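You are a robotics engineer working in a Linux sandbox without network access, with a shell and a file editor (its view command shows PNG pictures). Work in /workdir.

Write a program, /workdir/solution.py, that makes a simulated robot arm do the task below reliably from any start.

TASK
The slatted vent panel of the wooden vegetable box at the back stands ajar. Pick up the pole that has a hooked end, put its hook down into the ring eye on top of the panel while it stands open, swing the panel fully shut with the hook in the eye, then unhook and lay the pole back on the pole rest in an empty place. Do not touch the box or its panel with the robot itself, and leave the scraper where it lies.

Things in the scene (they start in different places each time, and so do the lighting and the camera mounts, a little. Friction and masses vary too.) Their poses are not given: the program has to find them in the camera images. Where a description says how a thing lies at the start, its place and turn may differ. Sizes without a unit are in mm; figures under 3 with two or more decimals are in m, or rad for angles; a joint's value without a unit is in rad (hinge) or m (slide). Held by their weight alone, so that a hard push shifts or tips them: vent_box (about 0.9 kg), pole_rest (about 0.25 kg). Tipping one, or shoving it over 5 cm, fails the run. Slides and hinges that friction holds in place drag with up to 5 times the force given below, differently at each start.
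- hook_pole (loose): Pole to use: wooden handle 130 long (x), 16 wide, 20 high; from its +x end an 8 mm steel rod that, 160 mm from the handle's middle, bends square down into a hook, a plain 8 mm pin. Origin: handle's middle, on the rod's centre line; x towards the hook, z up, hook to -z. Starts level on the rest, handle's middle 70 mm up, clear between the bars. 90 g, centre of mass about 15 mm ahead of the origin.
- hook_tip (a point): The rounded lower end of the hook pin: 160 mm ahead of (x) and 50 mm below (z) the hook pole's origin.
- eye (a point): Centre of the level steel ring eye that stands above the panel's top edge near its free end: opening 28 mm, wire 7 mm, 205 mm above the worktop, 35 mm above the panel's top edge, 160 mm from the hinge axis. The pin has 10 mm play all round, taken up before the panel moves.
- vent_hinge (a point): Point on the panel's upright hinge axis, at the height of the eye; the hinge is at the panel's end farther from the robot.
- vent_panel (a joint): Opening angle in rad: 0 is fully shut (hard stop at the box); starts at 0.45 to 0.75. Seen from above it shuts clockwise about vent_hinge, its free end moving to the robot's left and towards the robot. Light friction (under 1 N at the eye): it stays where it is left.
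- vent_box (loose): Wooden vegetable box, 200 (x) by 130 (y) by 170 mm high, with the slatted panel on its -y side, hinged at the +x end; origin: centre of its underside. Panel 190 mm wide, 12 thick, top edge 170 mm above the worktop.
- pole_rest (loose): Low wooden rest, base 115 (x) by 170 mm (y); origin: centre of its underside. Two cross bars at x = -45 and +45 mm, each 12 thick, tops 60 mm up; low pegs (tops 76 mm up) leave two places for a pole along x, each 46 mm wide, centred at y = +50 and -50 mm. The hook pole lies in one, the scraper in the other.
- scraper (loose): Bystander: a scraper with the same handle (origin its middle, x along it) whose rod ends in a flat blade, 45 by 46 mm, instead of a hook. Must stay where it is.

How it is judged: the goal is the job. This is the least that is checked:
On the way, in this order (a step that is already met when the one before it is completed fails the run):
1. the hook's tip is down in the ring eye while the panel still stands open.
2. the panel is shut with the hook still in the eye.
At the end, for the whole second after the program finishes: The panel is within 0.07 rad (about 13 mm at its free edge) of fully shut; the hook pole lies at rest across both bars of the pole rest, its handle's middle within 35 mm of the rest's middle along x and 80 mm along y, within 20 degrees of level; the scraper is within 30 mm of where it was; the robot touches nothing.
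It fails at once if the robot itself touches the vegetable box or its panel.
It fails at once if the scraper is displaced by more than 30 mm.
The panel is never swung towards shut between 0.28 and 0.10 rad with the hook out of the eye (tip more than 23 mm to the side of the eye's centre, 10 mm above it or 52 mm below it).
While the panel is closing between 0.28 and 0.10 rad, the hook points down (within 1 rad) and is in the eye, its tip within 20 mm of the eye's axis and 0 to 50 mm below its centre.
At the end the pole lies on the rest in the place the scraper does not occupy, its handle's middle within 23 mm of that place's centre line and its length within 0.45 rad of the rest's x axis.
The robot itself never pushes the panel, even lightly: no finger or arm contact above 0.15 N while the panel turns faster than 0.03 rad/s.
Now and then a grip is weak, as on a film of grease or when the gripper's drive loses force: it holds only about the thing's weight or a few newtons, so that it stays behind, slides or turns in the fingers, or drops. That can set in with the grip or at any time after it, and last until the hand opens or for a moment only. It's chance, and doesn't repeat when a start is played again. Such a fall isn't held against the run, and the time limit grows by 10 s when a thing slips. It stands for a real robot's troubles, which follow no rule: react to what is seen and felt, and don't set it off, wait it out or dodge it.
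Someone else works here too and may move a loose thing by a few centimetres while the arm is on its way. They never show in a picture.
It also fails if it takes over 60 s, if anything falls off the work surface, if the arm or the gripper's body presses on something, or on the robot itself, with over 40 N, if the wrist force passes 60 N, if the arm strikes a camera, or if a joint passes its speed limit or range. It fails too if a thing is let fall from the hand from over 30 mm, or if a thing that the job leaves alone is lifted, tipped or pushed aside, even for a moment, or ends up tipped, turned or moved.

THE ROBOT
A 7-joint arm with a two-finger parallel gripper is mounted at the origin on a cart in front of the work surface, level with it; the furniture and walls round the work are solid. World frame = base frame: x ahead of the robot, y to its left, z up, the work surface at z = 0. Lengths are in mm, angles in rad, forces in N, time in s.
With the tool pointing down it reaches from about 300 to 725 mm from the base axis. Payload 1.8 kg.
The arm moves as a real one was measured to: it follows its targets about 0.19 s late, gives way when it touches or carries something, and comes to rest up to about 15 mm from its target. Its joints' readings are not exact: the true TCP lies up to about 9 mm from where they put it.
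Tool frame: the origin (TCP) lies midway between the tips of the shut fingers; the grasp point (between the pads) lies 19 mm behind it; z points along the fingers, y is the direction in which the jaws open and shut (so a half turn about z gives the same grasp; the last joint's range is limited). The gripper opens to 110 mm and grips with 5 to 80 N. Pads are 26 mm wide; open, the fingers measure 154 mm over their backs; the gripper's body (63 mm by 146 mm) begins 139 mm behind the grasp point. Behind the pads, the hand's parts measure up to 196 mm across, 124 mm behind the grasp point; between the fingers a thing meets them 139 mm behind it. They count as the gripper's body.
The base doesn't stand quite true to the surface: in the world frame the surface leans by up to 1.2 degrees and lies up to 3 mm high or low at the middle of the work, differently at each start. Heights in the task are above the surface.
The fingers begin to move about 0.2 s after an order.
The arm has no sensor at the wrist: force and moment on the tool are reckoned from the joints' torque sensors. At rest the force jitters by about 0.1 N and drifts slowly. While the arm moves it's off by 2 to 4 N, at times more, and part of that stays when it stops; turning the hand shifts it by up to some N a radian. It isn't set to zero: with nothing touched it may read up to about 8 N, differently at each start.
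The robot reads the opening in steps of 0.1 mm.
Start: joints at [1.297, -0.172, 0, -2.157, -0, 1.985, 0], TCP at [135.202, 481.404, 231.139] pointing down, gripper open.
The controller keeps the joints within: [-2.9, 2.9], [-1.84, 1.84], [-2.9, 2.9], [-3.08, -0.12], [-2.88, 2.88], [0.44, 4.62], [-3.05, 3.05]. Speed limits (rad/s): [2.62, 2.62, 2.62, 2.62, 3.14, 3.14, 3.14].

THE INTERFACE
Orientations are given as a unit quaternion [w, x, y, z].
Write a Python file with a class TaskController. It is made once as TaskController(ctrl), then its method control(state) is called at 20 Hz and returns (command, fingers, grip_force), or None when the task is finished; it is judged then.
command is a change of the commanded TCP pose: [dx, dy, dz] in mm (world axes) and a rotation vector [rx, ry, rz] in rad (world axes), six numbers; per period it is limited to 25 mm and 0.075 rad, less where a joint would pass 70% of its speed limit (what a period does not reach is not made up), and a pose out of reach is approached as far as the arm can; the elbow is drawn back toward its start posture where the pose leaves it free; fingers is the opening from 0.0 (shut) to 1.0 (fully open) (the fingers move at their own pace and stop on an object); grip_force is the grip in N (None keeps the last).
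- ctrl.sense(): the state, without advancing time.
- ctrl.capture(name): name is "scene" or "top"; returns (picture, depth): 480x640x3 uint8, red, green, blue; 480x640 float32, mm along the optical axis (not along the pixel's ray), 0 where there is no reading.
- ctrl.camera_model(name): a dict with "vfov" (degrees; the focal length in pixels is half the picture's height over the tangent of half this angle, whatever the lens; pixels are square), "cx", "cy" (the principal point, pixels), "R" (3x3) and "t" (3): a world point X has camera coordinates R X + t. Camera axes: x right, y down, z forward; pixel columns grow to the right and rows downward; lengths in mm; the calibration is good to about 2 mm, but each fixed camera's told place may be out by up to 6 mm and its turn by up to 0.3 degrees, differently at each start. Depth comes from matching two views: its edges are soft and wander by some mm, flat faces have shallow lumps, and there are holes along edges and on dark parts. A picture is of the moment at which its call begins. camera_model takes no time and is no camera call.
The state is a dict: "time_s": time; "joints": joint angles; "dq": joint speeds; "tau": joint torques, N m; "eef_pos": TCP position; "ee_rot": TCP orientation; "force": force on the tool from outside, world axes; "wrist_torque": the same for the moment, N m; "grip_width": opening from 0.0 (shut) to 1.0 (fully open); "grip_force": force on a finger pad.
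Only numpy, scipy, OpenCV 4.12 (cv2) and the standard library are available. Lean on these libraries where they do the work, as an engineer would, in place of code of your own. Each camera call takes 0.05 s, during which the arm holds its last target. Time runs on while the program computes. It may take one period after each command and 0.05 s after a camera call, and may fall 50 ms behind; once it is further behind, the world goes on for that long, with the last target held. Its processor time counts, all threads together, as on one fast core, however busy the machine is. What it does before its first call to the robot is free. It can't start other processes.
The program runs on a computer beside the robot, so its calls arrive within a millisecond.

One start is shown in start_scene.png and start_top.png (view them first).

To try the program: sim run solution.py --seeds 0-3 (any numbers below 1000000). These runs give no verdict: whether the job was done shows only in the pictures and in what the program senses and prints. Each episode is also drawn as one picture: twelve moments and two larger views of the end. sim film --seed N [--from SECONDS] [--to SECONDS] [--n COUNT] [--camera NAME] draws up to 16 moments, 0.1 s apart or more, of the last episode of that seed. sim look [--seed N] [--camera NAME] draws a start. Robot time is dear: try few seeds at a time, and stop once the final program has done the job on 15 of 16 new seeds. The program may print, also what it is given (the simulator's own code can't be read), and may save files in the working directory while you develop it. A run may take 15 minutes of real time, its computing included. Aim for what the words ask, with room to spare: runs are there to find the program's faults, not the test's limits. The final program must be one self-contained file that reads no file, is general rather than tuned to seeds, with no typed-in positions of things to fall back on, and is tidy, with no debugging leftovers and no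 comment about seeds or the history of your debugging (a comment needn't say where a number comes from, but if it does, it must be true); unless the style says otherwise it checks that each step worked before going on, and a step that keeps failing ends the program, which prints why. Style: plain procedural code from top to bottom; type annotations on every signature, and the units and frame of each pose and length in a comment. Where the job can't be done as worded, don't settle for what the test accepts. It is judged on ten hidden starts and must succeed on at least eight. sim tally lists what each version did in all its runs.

View /workdir/start_scene.png

View /workdir/start_top.png

```bash
cd /workdir; ls -la; sim --help; sim run --help; sim look --help; sim film --help; python3 -V; nproc
```

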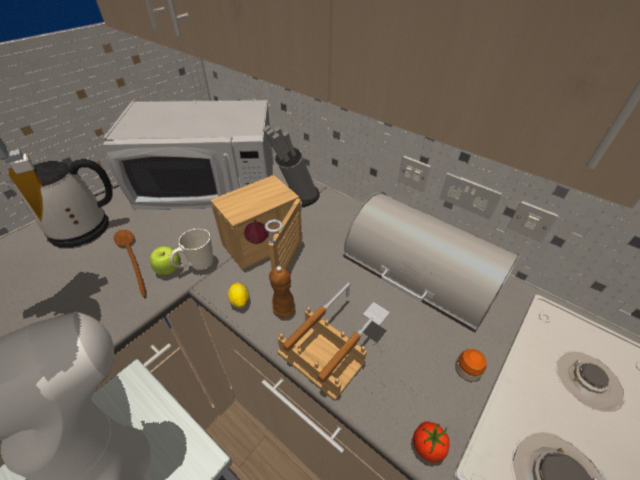

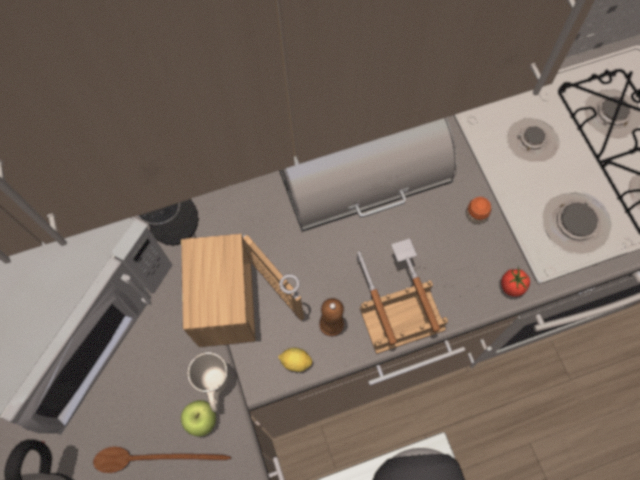

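```text
total 864
drwxr-xr-x  3 agent agent   4096 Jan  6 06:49 .
drwxr-xr-x 23 root  root    4096 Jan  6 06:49 ..
drwxr-xr-x  2 agent agent   4096 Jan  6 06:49 pics
-rw-r--r--  1 agent agent 419206 Jan  1  1970 start_scene.png
-rw-r--r--  1 agent agent 446610 Jan  1  1970 start_top.png
usage: sim [-h] {run,look,film,tally} ...

positional arguments:
  {run,look,film,tally}

options:
  -h, --help            show this help message and exit
usage: sim run [-h] [--seeds SEEDS] [--film] program

positional arguments:
  program

options:
  -h, --help     show this help message and exit
  --seeds SEEDS
  --film
usage: sim look [-h] [--seed SEED] [--camera CAMERA]

options:
  -h, --help       show this help message and exit
  --seed SEED
  --camera CAMERA
usage: sim film [-h] [--seed SEED] [--from START] [--to STOP] [--n N]
                [--camera CAMERA]

options:
  -h, --help       show this help message and exit
  --seed SEED
  --from START
  --to STOP
  --n N
  --camera CAMERA
Python 3.13.15
4
```

```bash
cd /workdir; mkdir -p data; cat > probe.py <<'E'
import numpy as np, pickle, time, os
class TaskController:
    def __init__(s, ctrl):
        s.c=ctrl
    def control(s, st):
        d={'state':st}
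        for n in ('scene','top'):
            d[n]=[s.c.capture(n) for _ in range(4)]
            d[n+'_m']=s.c.camera_model(n)
        k=len([f for f in os.listdir('/workdir/data') if f.startswith('p')])
        pickle.dump(d,open(f'/workdir/data/p{k}.pkl','wb'))
        print(k,st,d['scene_m'],d['top_m'])
        return None
E
sim run probe.py --seeds 0-5; ls data pics
```

```text
seed 0: ran (1.7 s)
  peaks (forces smoothed over 0.04 s; joint_speed as a share of its limit): {'wrist_N': 0.06, 'joint_speed': 0.0}
  printed:
    1 {'time_s': 0.0, 'joints': array([ 1.29698945e+00, -1.72567748e-01, -7.35167638e-04, -2.15581035e+00,
            4.68730261e-08,  1.98525512e+00,  1.92184365e-05]), 'dq': array([-2.36744326e-03, -8.18110823e-04, -2.44293776e-03, -2.65576746e-05,
            1.12844374e-03,  3.41741427e-03,  4.09611726e-04]), 'tau': array([  0.83140779, -29.03105318,   0.66244345,  25.70876756,
             1.17127104,   2.12207865,  -0.16810276]), 'eef_pos': array([135.69370503, 481.84123714, 232.00530726]), 'ee_rot': array([-6.57806968e-04,  7.97217976e-01,  6.03690718e-01,  7.64060102e-04]), 'force': array([ 2.10255577,  2.43826406, -3.98184525]), 'wrist_torque': array([ 0.31358895, -0.53780801, -0.16497355]), 'grip_force': 0.0, 'grip_width': 0.9995294117647058} {'vfov': 68.78588912823041, 'cx': 322.2956233544921, 'cy': 240.19102579226634, 'R': array([[ 0.62254872, -0.78185058, -0.03380478],
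           [-0.56267065, -0.41716834, -0.71370324],
           [ 0.54390701,  0.46333599, -0.69963199]]), 't': array([-397.25594163,  401.38450395,  642.18904313])} {'vfov': 40.225322413121646, 'cx': 328.9222501522399, 'cy': 245.12143751973105, 'R': array([[-0.26729557, -0.96357969, -0.00820174],
           [-0.90138405,  0.2530336 , -0.35139833],
           [ 0.34067561, -0.0865343 , -0.93619012]]), 't': array([ 137.65078592,  600.6423387 , 1361.57216785])}
seed 1: ran (1.7 s)
  peaks (forces smoothed over 0.04 s; joint_speed as a share of its limit): {'wrist_N': 0.04, 'joint_speed': 0.0}
  printed:
    1 {'time_s': 0.0, 'joints': array([ 1.29700200e+00, -1.72538323e-01, -7.47471073e-04, -2.15581559e+00,
            3.46163675e-06,  1.98529302e+00, -5.28629743e-06]), 'dq': array([-0.00225772,  0.00031914,  0.00303875,  0.00224638,  0.0015201 ,
            0.00154815,  0.00118288]), 'tau': array([  0.22549398, -26.82861804,   0.06470296,  26.22311117,
             0.74079295,   3.21199345,  -0.15481203]), 'eef_pos': array([135.69452667, 481.84930264, 231.99145749]), 'ee_rot': array([-6.60852823e-04,  7.97210863e-01,  6.03700108e-01,  7.63780702e-04]), 'force': array([-0.07972894, -3.46727708, -1.05760677]), 'wrist_torque': array([-0.16466663,  0.04146041, -0.14484712]), 'grip_force': 0.0, 'grip_width': 0.9995294117647058} {'vfov': 68.78588912823041, 'cx': 322.2956233544921, 'cy': 240.19102579226634, 'R': array([[ 0.62948993, -0.77689789, -0.01311849],
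           [-0.5540057 , -0.43692314, -0.70864367],
           [ 0.544812  ,  0.45335178, -0.70544458]]), 't': array([-407.18640064,  423.84414922,  622.68476089])} {'vfov': 40.225322413121646, 'cx': 328.9222501522399, 'cy': 245.12143751973105, 'R': array([[-0.32561875, -0.94549688, -0.00284282],
           [-0.89501444,  0.30919972, -0.32147269],
           [ 0.30483043, -0.10213317, -0.94691458]]), 't': array([ 149.38247013,  568.39756131, 1375.25197578])}
seed 2: ran (1.7 s)
  peaks (forces smoothed over 0.04 s; joint_speed as a share of its limit): {'wrist_N': 0.04, 'joint_speed': 0.0}
  printed:
    2 {'time_s': 0.0, 'joints': array([ 1.29701810e+00, -1.72560070e-01, -7.55806366e-04, -2.15581255e+00,
           -9.95678161e-06,  1.98529368e+00,  3.17653996e-06]), 'dq': array([ 0.00160632,  0.00117487,  0.00132171, -0.00203191,  0.00109399,
            0.00015094,  0.00040653]), 'tau': array([ 7.36848015e-02, -2.89464121e+01,  1.40249187e-02,  2.65837596e+01,
            4.84547517e-01,  2.85025900e+00, -4.75808150e-02]), 'eef_pos': array([135.69525263, 481.85296443, 232.00384089]), 'ee_rot': array([-6.64218187e-04,  7.97209398e-01,  6.03702021e-01,  7.77189370e-04]), 'force': array([-0.1715327 , -0.38165638, -3.72124404]), 'wrist_torque': array([ 0.11909193,  0.26632248, -0.03460372]), 'grip_force': 0.0, 'grip_width': 0.9995294117647058} {'vfov': 68.78588912823041, 'cx': 322.2956233544921, 'cy': 240.19102579226634, 'R': array([[ 0.63298644, -0.77412962, -0.0071767 ],
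           [-0.54359722, -0.43784718, -0.7160949 ],
           [ 0.55120798,  0.45717959, -0.69796604]]), 't': array([-411.44227243,  388.23924898,  644.21723742])} {'vfov': 40.225322413121646, 'cx': 328.9222501522399, 'cy': 245.12143751973105, 'R': array([[-0.29295091, -0.95576259, -0.02641269],
           [-0.89424811,  0.28366344, -0.34620133],
           [ 0.3383786 , -0.0778005 , -0.93778836]]), 't': array([ 140.03158354,  584.49800668, 1386.4021057 ])}
seed 3: ran (1.7 s)
  peaks (forces smoothed over 0.04 s; joint_speed as a share of its limit): {'wrist_N': 0.05, 'joint_speed': 0.0}
  printed:
    0 {'time_s': 0.0, 'joints': array([ 1.29699763e+00, -1.72560413e-01, -8.79683193e-04, -2.15581526e+00,
            2.03665948e-05,  1.98527831e+00,  6.88189587e-06]), 'dq': array([ 3.22038082e-04,  1.45107565e-03, -8.00171979e-04, -1.88188834e-03,
           -3.84235984e-04, -1.88551011e-03,  3.47528838e-05]), 'tau': array([  1.23577789, -26.29165742,   1.21585648,  23.68860014,
             0.93861888,   2.13183466,  -0.04919289]), 'eef_pos': array([135.7518257 , 481.83030534, 232.0013593 ]), 'ee_rot': array([-6.78354410e-04,  7.97257220e-01,  6.03638877e-01,  7.55358176e-04]), 'force': array([1.49832145, 0.75231998, 1.62113933]), 'wrist_torque': array([ 0.10518399, -0.12837535, -0.0454156 ]), 'grip_force': 0.0, 'grip_width': 0.9995294117647058} {'vfov': 68.78588912823041, 'cx': 322.2956233544921, 'cy': 240.19102579226634, 'R': array([[ 0.66727938, -0.74424298,  0.02899355],
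           [-0.49608634, -0.4731471 , -0.7280317 ],
           [ 0.55555069,  0.47141724, -0.68493008]]), 't': array([-413.68867463,  381.49437856,  632.29782559])} {'vfov': 40.225322413121646, 'cx': 328.9222501522399, 'cy': 245.12143751973105, 'R': array([[-0.2722755 , -0.96215221, -0.01136567],
           [-0.89829594,  0.25840305, -0.35537623],
           [ 0.34486295, -0.08655051, -0.93465424]]), 't': array([ 124.63912282,  583.68198336, 1371.06195222])}
seed 4: ran (1.7 s)
  peaks (forces smoothed over 0.04 s; joint_speed as a share of its limit): {'wrist_N': 0.04, 'joint_speed': 0.0}
  printed:
    3 {'time_s': 0.0, 'joints': array([ 1.29700520e+00, -1.72536902e-01, -7.36770345e-04, -2.15579558e+00,
            6.06290339e-06,  1.98528536e+00, -1.99278354e-05]), 'dq': array([-7.55949708e-04, -8.77049864e-04, -1.11773288e-03,  5.53104960e-04,
            1.11097744e-03, -8.39909294e-04,  9.41809397e-06]), 'tau': array([ -2.00418386, -27.05463829,  -2.12415832,  26.11727833,
            -0.22040472,   3.22449319,  -0.28742199]), 'eef_pos': array([135.6889244 , 481.85682564, 231.99954236]), 'ee_rot': array([-6.64367866e-04,  7.97202604e-01,  6.03711004e-01,  7.67972776e-04]), 'force': array([-4.58900509, -1.07366876, -0.99157233]), 'wrist_torque': array([-0.10081783,  0.70911469, -0.26032729]), 'grip_force': 0.0, 'grip_width': 0.9995294117647058} {'vfov': 68.78588912823041, 'cx': 322.2956233544921, 'cy': 240.19102579226634, 'R': array([[ 0.62326628, -0.78200765, -0.00178482],
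           [-0.57192078, -0.45426643, -0.68304365],
           [ 0.53333457,  0.42673885, -0.73037538]]), 't': array([-407.20361949,  414.68384469,  650.81885273])} {'vfov': 40.225322413121646, 'cx': 328.9222501522399, 'cy': 245.12143751973105, 'R': array([[-0.31315453, -0.94969941, -0.00229603],
           [-0.89032507,  0.29441613, -0.34733328],
           [ 0.3305382 , -0.10672477, -0.93773894]]), 't': array([ 147.43510163,  601.76373243, 1357.69714658])}
seed 5: ran (1.7 s)
  peaks (forces smoothed over 0.04 s; joint_speed as a share of its limit): {'wrist_N': 0.05, 'joint_speed': 0.0}
  printed:
    4 {'time_s': 0.0, 'joints': array([ 1.29700787e+00, -1.72574652e-01, -7.47254774e-04, -2.15583272e+00,
            8.39207808e-06,  1.98525970e+00, -2.35839861e-05]), 'dq': array([-1.41781621e-03, -2.06549056e-03,  8.87511676e-04,  5.37022768e-05,
            1.25232287e-03, -3.67189405e-03, -1.42887481e-03]), 'tau': array([ -0.26020088, -27.95571208,  -0.42277413,  26.27734966,
             1.28073294,   3.534204  ,   0.51164435]), 'eef_pos': array([135.68611855, 481.83584335, 231.99857515]), 'ee_rot': array([-6.58382588e-04,  7.97204104e-01,  6.03709044e-01,  7.56797875e-04]), 'force': array([-0.10881475, -2.62528224, -0.75441404]), 'wrist_torque': array([-0.74214265, -0.11543186,  0.51818739]), 'grip_force': 0.0, 'grip_width': 0.9995294117647058} {'vfov': 68.78588912823041, 'cx': 322.2956233544921, 'cy': 240.19102579226634, 'R': array([[ 0.60921321, -0.79264799, -0.0238419 ],
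           [-0.54362591, -0.39555326, -0.74027595],
           [ 0.5773475 ,  0.46394696, -0.67188026]]), 't': array([-393.3842824 ,  437.58809456,  600.60176864])} {'vfov': 40.225322413121646, 'cx': 328.9222501522399, 'cy': 245.12143751973105, 'R': array([[-0.28695608, -0.95769476, -0.02183925],
           [-0.89345424,  0.27579183, -0.35451148],
           [ 0.34553687, -0.08221686, -0.93479659]]), 't': array([ 132.54046679,  593.83733931, 1382.83078224])}
6 run
data:
p0.pkl
p1.pkl
p2.pkl
p3.pkl
p4.pkl

pics:
```

```bash
cd /workdir; cat > v.py <<'E'
import pickle,cv2,numpy as np,glob
ims=[]
for f in sorted(glob.glob('data/p*.pkl')):
    d=pickle.load(open(f,'rb'))
    ims.append(np.hstack([d['scene'][0][0],d['top'][0][0]]))
cv2.imwrite('a.png',np.vstack(ims[:3])[...,::-1]);cv2.imwrite('b.png',np.vstack(ims[3:])[...,::-1])
E
python3 v.py; python3 -c "import matplotlib"; sim tally
```

View /workdir/a.png

View /workdir/b.png

```text
version 1, probe.py: 6 runs, on seeds 0-5; peak wrist force 0 N, highest fall 0 mm, largest shift of a thing to be left alone 0 mm
The program as it stands hasn't run.
Traceback (most recent call last):
  File "<string>", line 1, in <module>
    import matplotlib
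ModuleNotFoundError: No module named 'matplotlib'
```

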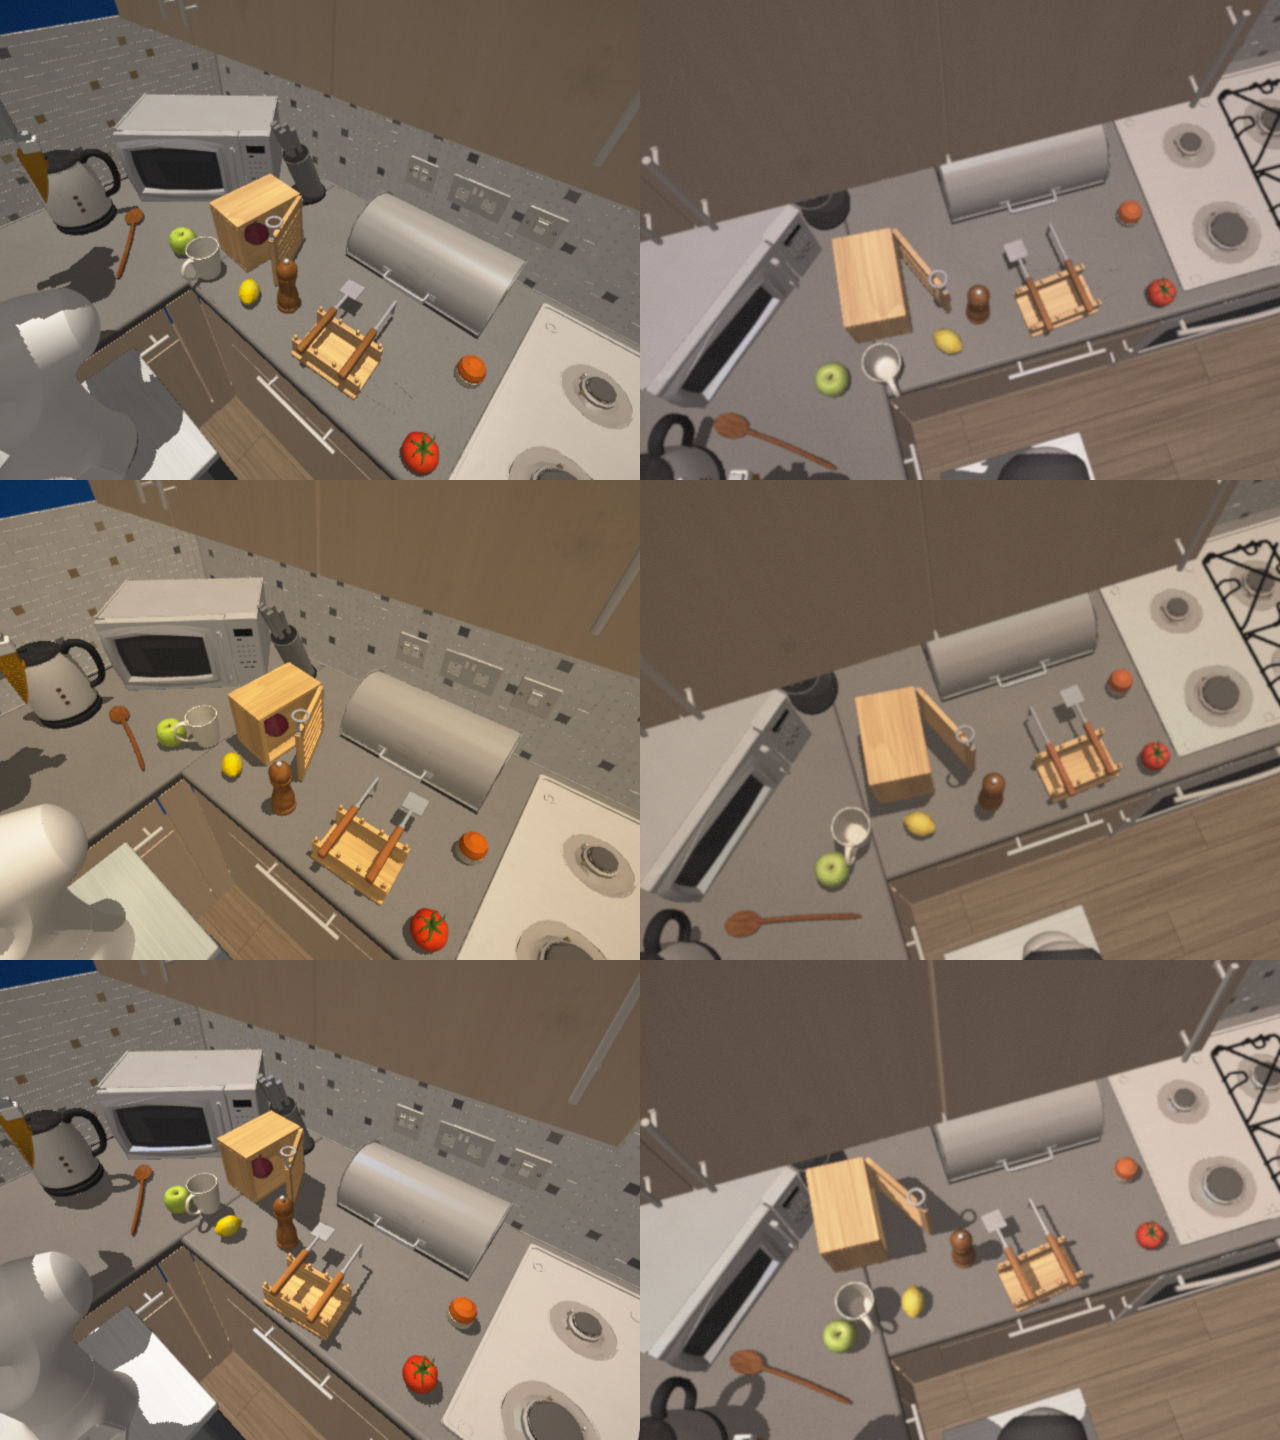

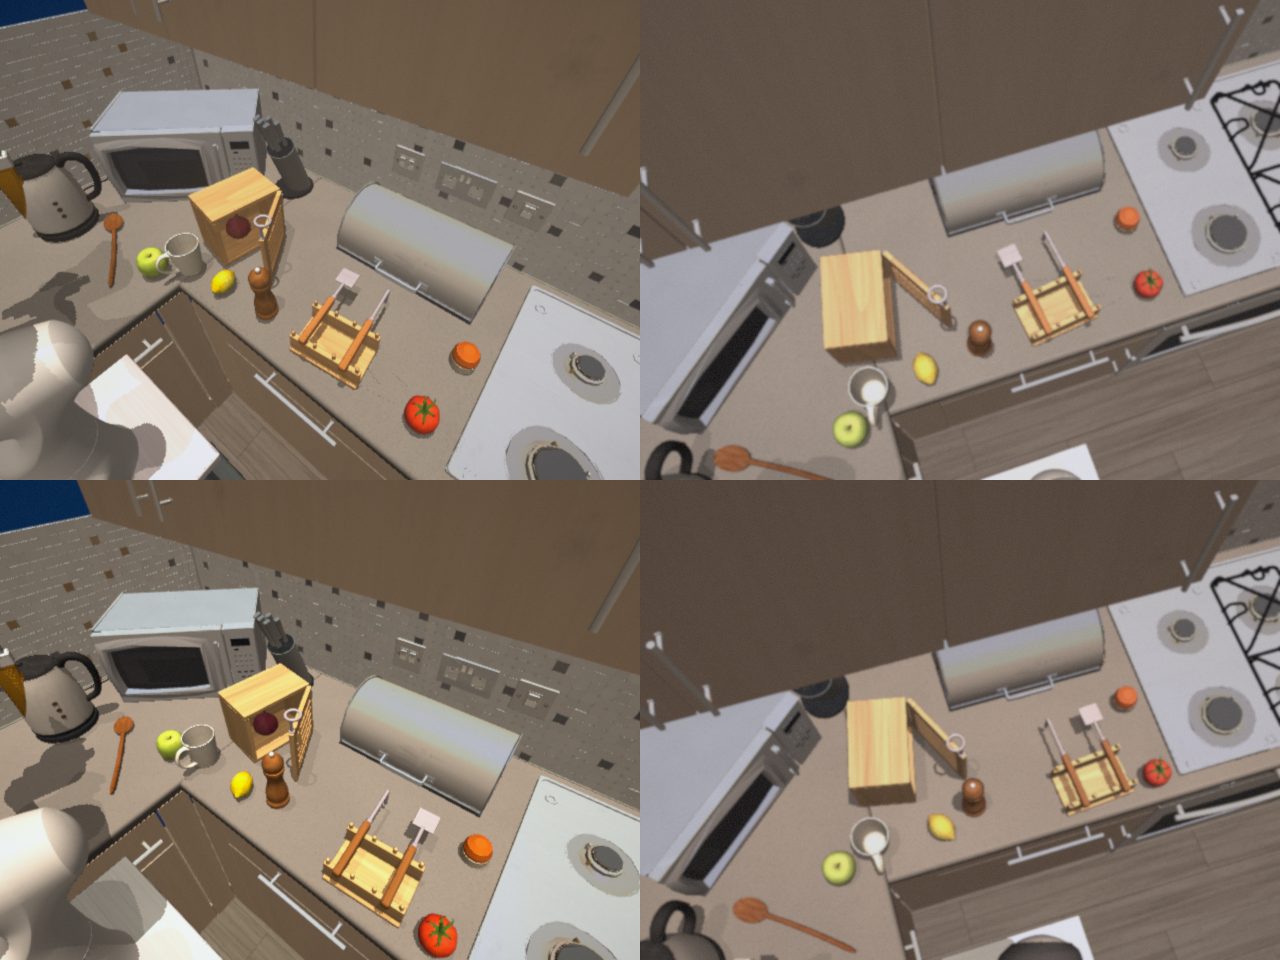

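```bash
cd /workdir; cat > u.py <<'E'
import pickle,cv2,numpy as np,glob
def cloud(dep,m):
    f=240/np.tan(np.radians(m['vfov'])/2)
    v,u=np.mgrid[:480,:640]
    P=np.stack([(u-m['cx'])/f*dep,(v-m['cy'])/f*dep,dep],-1)
    return (P-m['t'])@m['R']
def proj(X,m):
    f=240/np.tan(np.radians(m['vfov'])/2)
    P=np.asarray(X)@m['R'].T+m['t']
    return P[...,:2]/P[...,2:]*f+[m['cx'],m['cy']]
def cm(z,lo,hi,valid=None):
    c=cv2.applyColorMap(np.clip((z-lo)/(hi-lo)*255,0,255).astype(np.uint8),cv2.COLORMAP_TURBO)
    if valid is not None: c[~valid]=0
    return c
E
cat > v.py <<'E'
from u import *
d=pickle.load(open('data/p0.pkl','rb'))
rows=[]
for n,(x,y) in (('scene',(190,160)),('top',(180,200))):
    im,dep=d[n][0];m=d[n+'_m'];print(-m['R'].T@m['t'])
    P=cloud(dep,m)
    sl=np.s_[y:y+250,x:x+300]
    rows.append(np.hstack([cv2.resize(a[sl],None,fx=3,fy=3,interpolation=0) for a in (im[...,::-1],cm(P[...,2],-20,230,dep>0))]))
    D=np.array([c[1] for c in d[n]]); ok=(D>0).all(0)
    print(n,'temporal sd',np.median(D.std(0)[ok]), np.array([c[0] for c in d[n]],float).std(0).mean())
cv2.imwrite('a.png',np.vstack(rows))
rows=[]
for n in ('scene','top'):
    im,dep=d[n][0];m=d[n+'_m'];P=cloud(dep,m)[dep>0]
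    P=P[np.argsort(P[:,2])]
    P=P[P[:,2]<700]
    H=np.full((550,700),-999.)
    r=((1000-P[:,0])/2).astype(int);c=((800-P[:,1])/2).astype(int);ok=(r>=0)&(r<549)&(c>=0)&(c<699)
    H[r[ok],c[ok]]=P[ok,2]
    H=cv2.dilate(H,np.ones((2,2)))
    o=cm(H,-20,600,H>-900)
    for x in range(0,1000,100): cv2.line(o,(0,(1000-x)//2),(700,(1000-x)//2),(90,90,90));cv2.putText(o,str(x),(0,(1000-x)//2),0,.4,(255,255,255))
    for y in range(-600,800,100): cv2.line(o,((800-y)//2,0),((800-y)//2,550),(90,90,90));cv2.putText(o,str(y),((800-y)//2,545),0,.4,(255,255,255))
    rows.append(o)
cv2.imwrite('b.png',np.hstack(rows))
E
python3 v.py
```

View /workdir/a.png

View /workdir/b.png

```text
[ 114.02657641 -425.45802319  722.81410542]
scene temporal sd 1.3607684 0.8035343683025297
[  85.42686806   87.76271462 1490.31218259]
top temporal sd 2.8964956 1.2719261252642704
```

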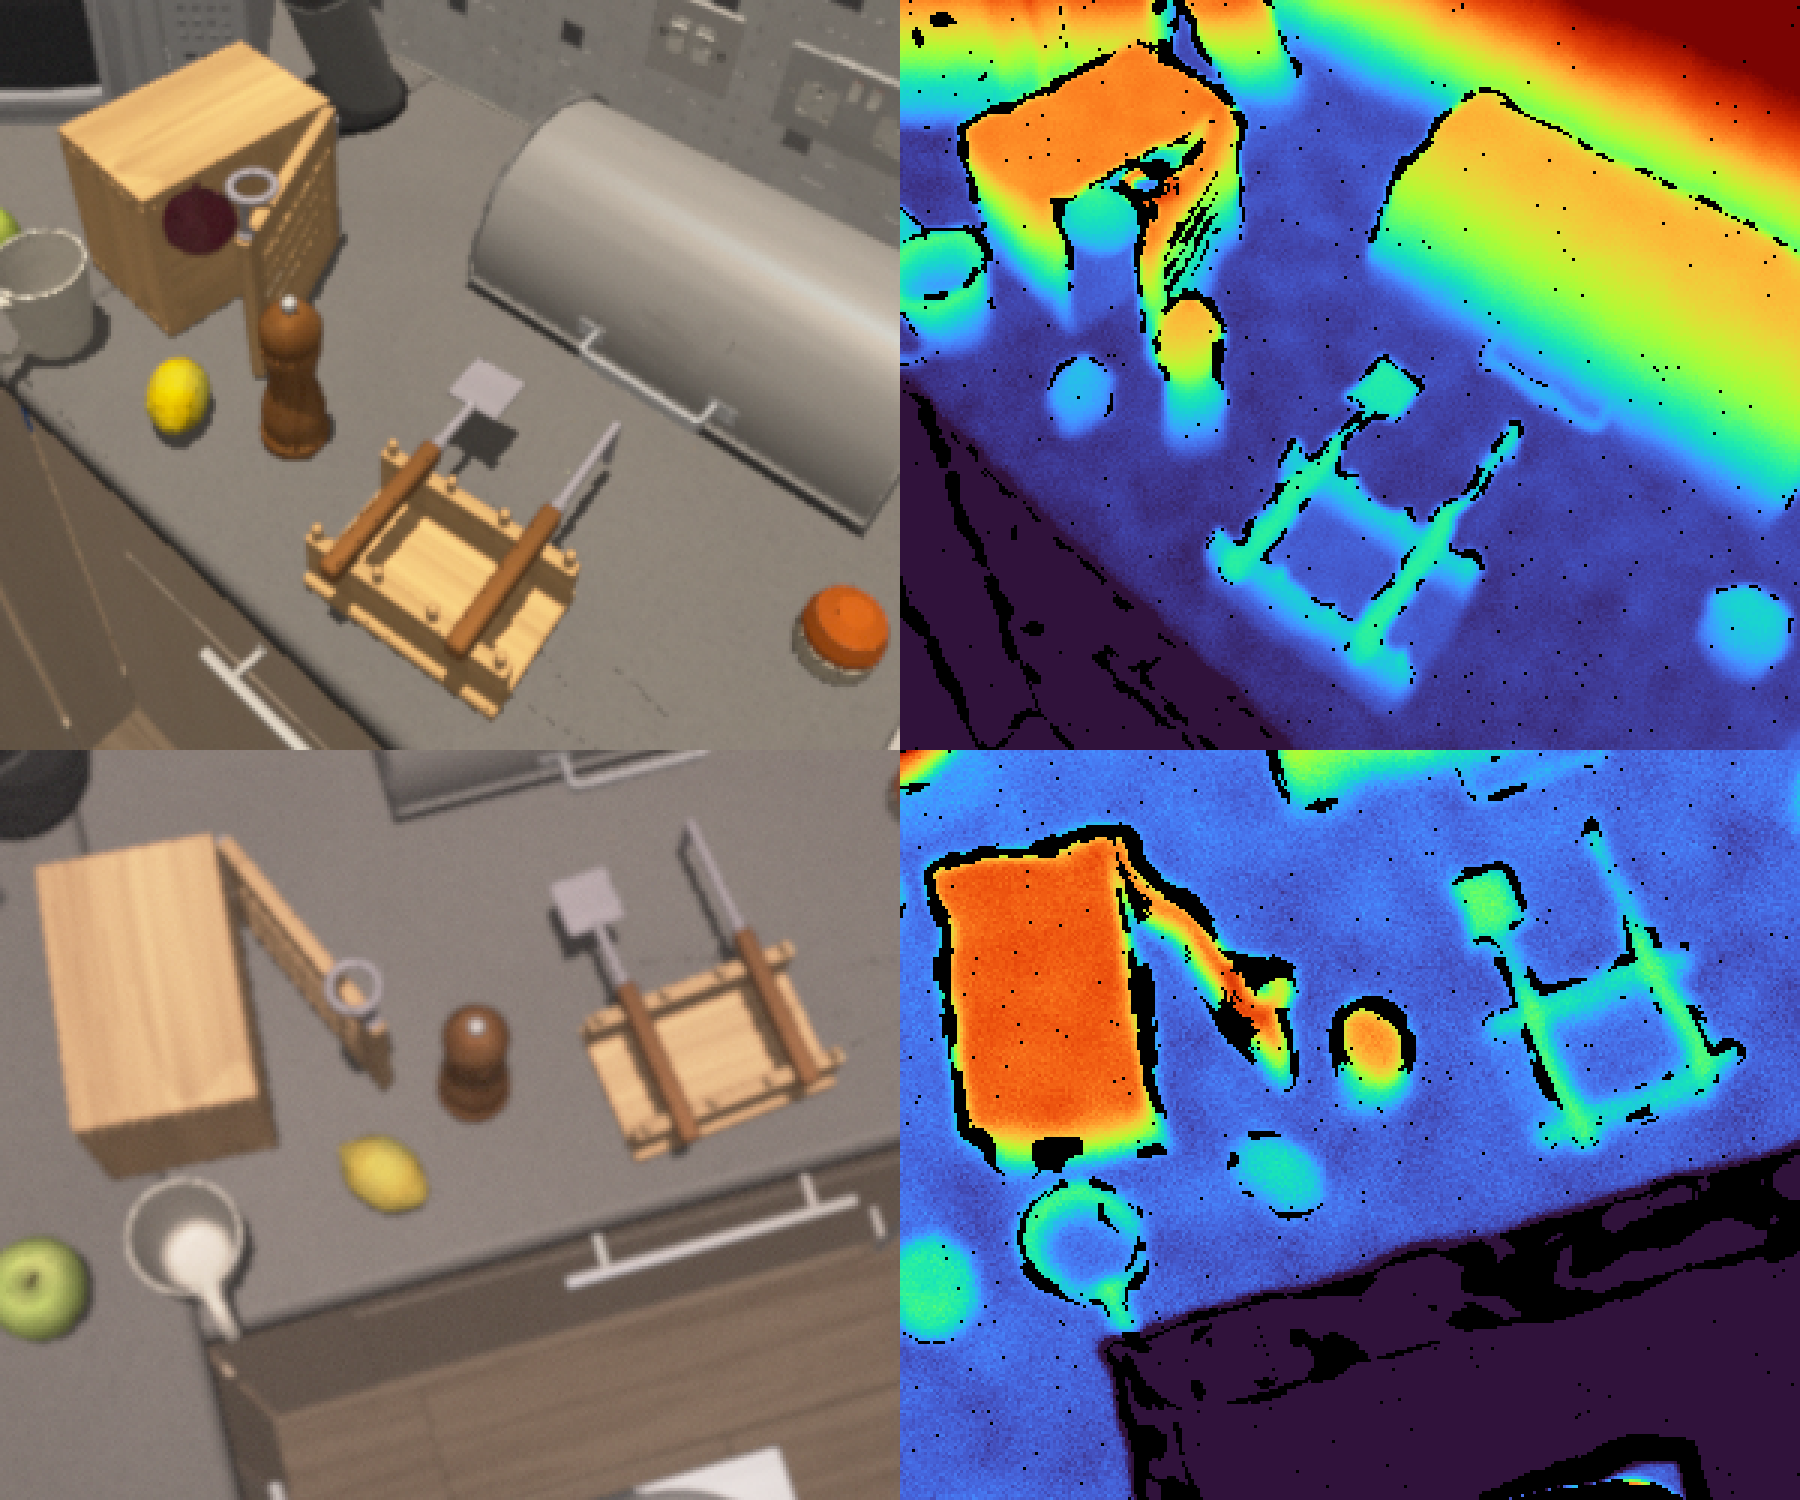

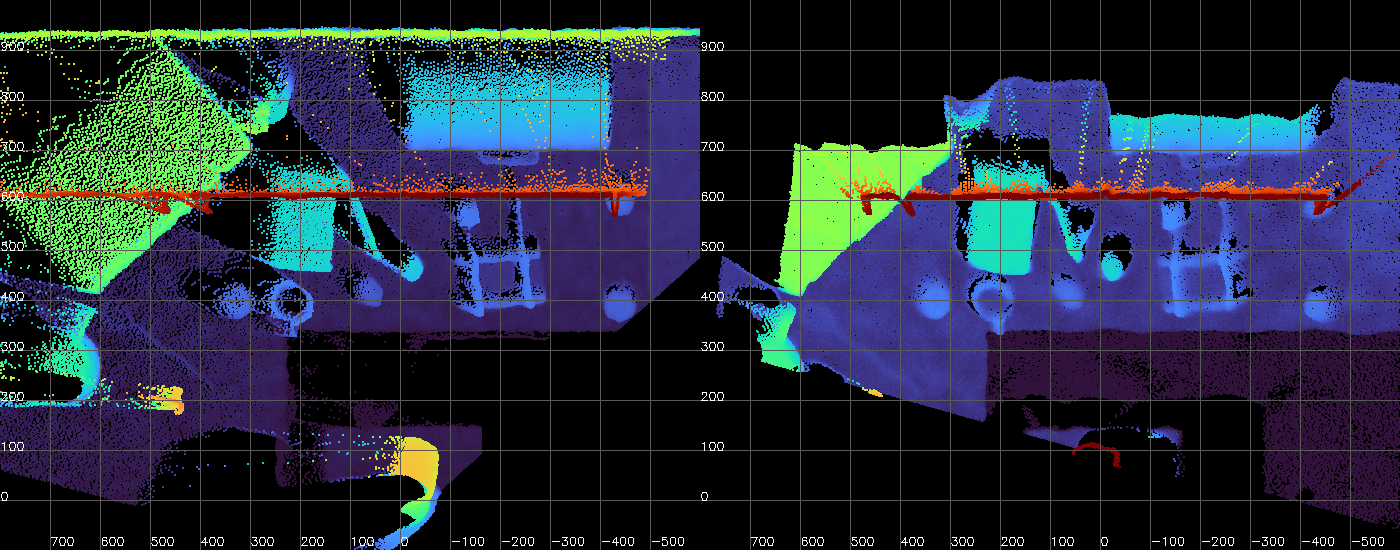

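```bash
cd /workdir; cat > v.py <<'E'
from u import *
rows=[]
for k in range(5):
    d=pickle.load(open(f'data/p{k}.pkl','rb'))
    r=[]
    for n,(x,y) in (('scene',(190,160)),('top',(170,180))):
        im=np.mean([c[0] for c in d[n]],0).astype(np.float32);dep=d[n][0][1];m=d[n+'_m']
        P=cloud(dep,m)
        s=(dep>0)&(abs(P[...,2])<40)&(P[...,0]>350)&(P[...,0]<700)&(P[...,1]>-400)&(P[...,1]<400)
        Q=P[s];A=np.c_[Q[:,0]-500,Q[:,1],np.ones(len(Q))];w=np.ones(len(Q),bool)
        for t in (15,10,6,5,5):
            c=np.linalg.lstsq(A[w],Q[w,2],rcond=None)[0];w=abs(A@c-Q[:,2])<t
        h=P[...,2]-(c[0]*(P[...,0]-500)+c[1]*P[...,1]+c[2])
        bx=(dep>0)&(abs(h-170)<12)&(P[...,1]>100)&(P[...,1]<300)&(P[...,0]<660)&(P[...,0]>400)
        print(k,n,np.round([np.degrees(c[0]),np.degrees(c[1]),c[2]],2),'sd',(A@c-Q[:,2])[w].std().round(2),'box',np.median(h[bx]).round(1),np.median(im[s][w],0),np.median(im[bx],0))
        L=np.log(im+8); L-=np.median(L[s][w],0)
        sl=np.s_[y:y+240,x:x+330]
        r+=[cm(L[...,0]-L[...,1],-.1,.7)[sl],cm(L[...,0]-L[...,2],-.3,1.2)[sl]]
    rows.append(np.hstack(r))
cv2.imwrite('a.png',cv2.resize(np.vstack(rows),None,fx=1.4,fy=1.4))
E
python3 v.py
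```

View /workdir/a.png

```text
0 scene [ 1.24  0.18 -4.96] sd 1.99 box 168.7 [140.75 131.25 120.25] [238.5 192.5 121.5]
0 top [ 1.14  0.16 10.65] sd 2.7 box 166.9 [139.   127.25 121.25] [228.25 184.   137.25]
1 scene [-0.91  0.12  0.63] sd 1.98 box 169.7 [144.75 130.   110.25] [240.75 188.   103.  ]
1 top [-1.71  0.88 -5.61] sd 2.69 box 169.3 [138.   124.   110.75] [137.   123.   109.75]
2 scene [ 0.25  1.12 -3.28] sd 2.01 box 168.2 [148.75 136.5  123.5 ] [243.5  195.25 117.5 ]
2 top [0.35 0.88 8.31] sd 2.7 box 168.1 [146.75 133.25 123.5 ] [235.5 192.5 137. ]
3 scene [-0.83 -0.21  5.12] sd 2.05 box 168.9 [161.25 146.25 130.  ] [233.25 190.5  116.75]
3 top [-0.54 -0.09 -4.25] sd 2.69 box 170.1 [161.5  147.75 137.  ] [221.   193.   138.75]
4 scene [-0.11  0.95 -5.43] sd 1.96 box 170.0 [179.25 160.25 140.5 ] [244.25 217.5  130.25]
4 top [-0.5   1.05 -7.06] sd 2.7 box 170.0 [165.5  147.5  133.75] [221.5  195.25 138.  ]
```

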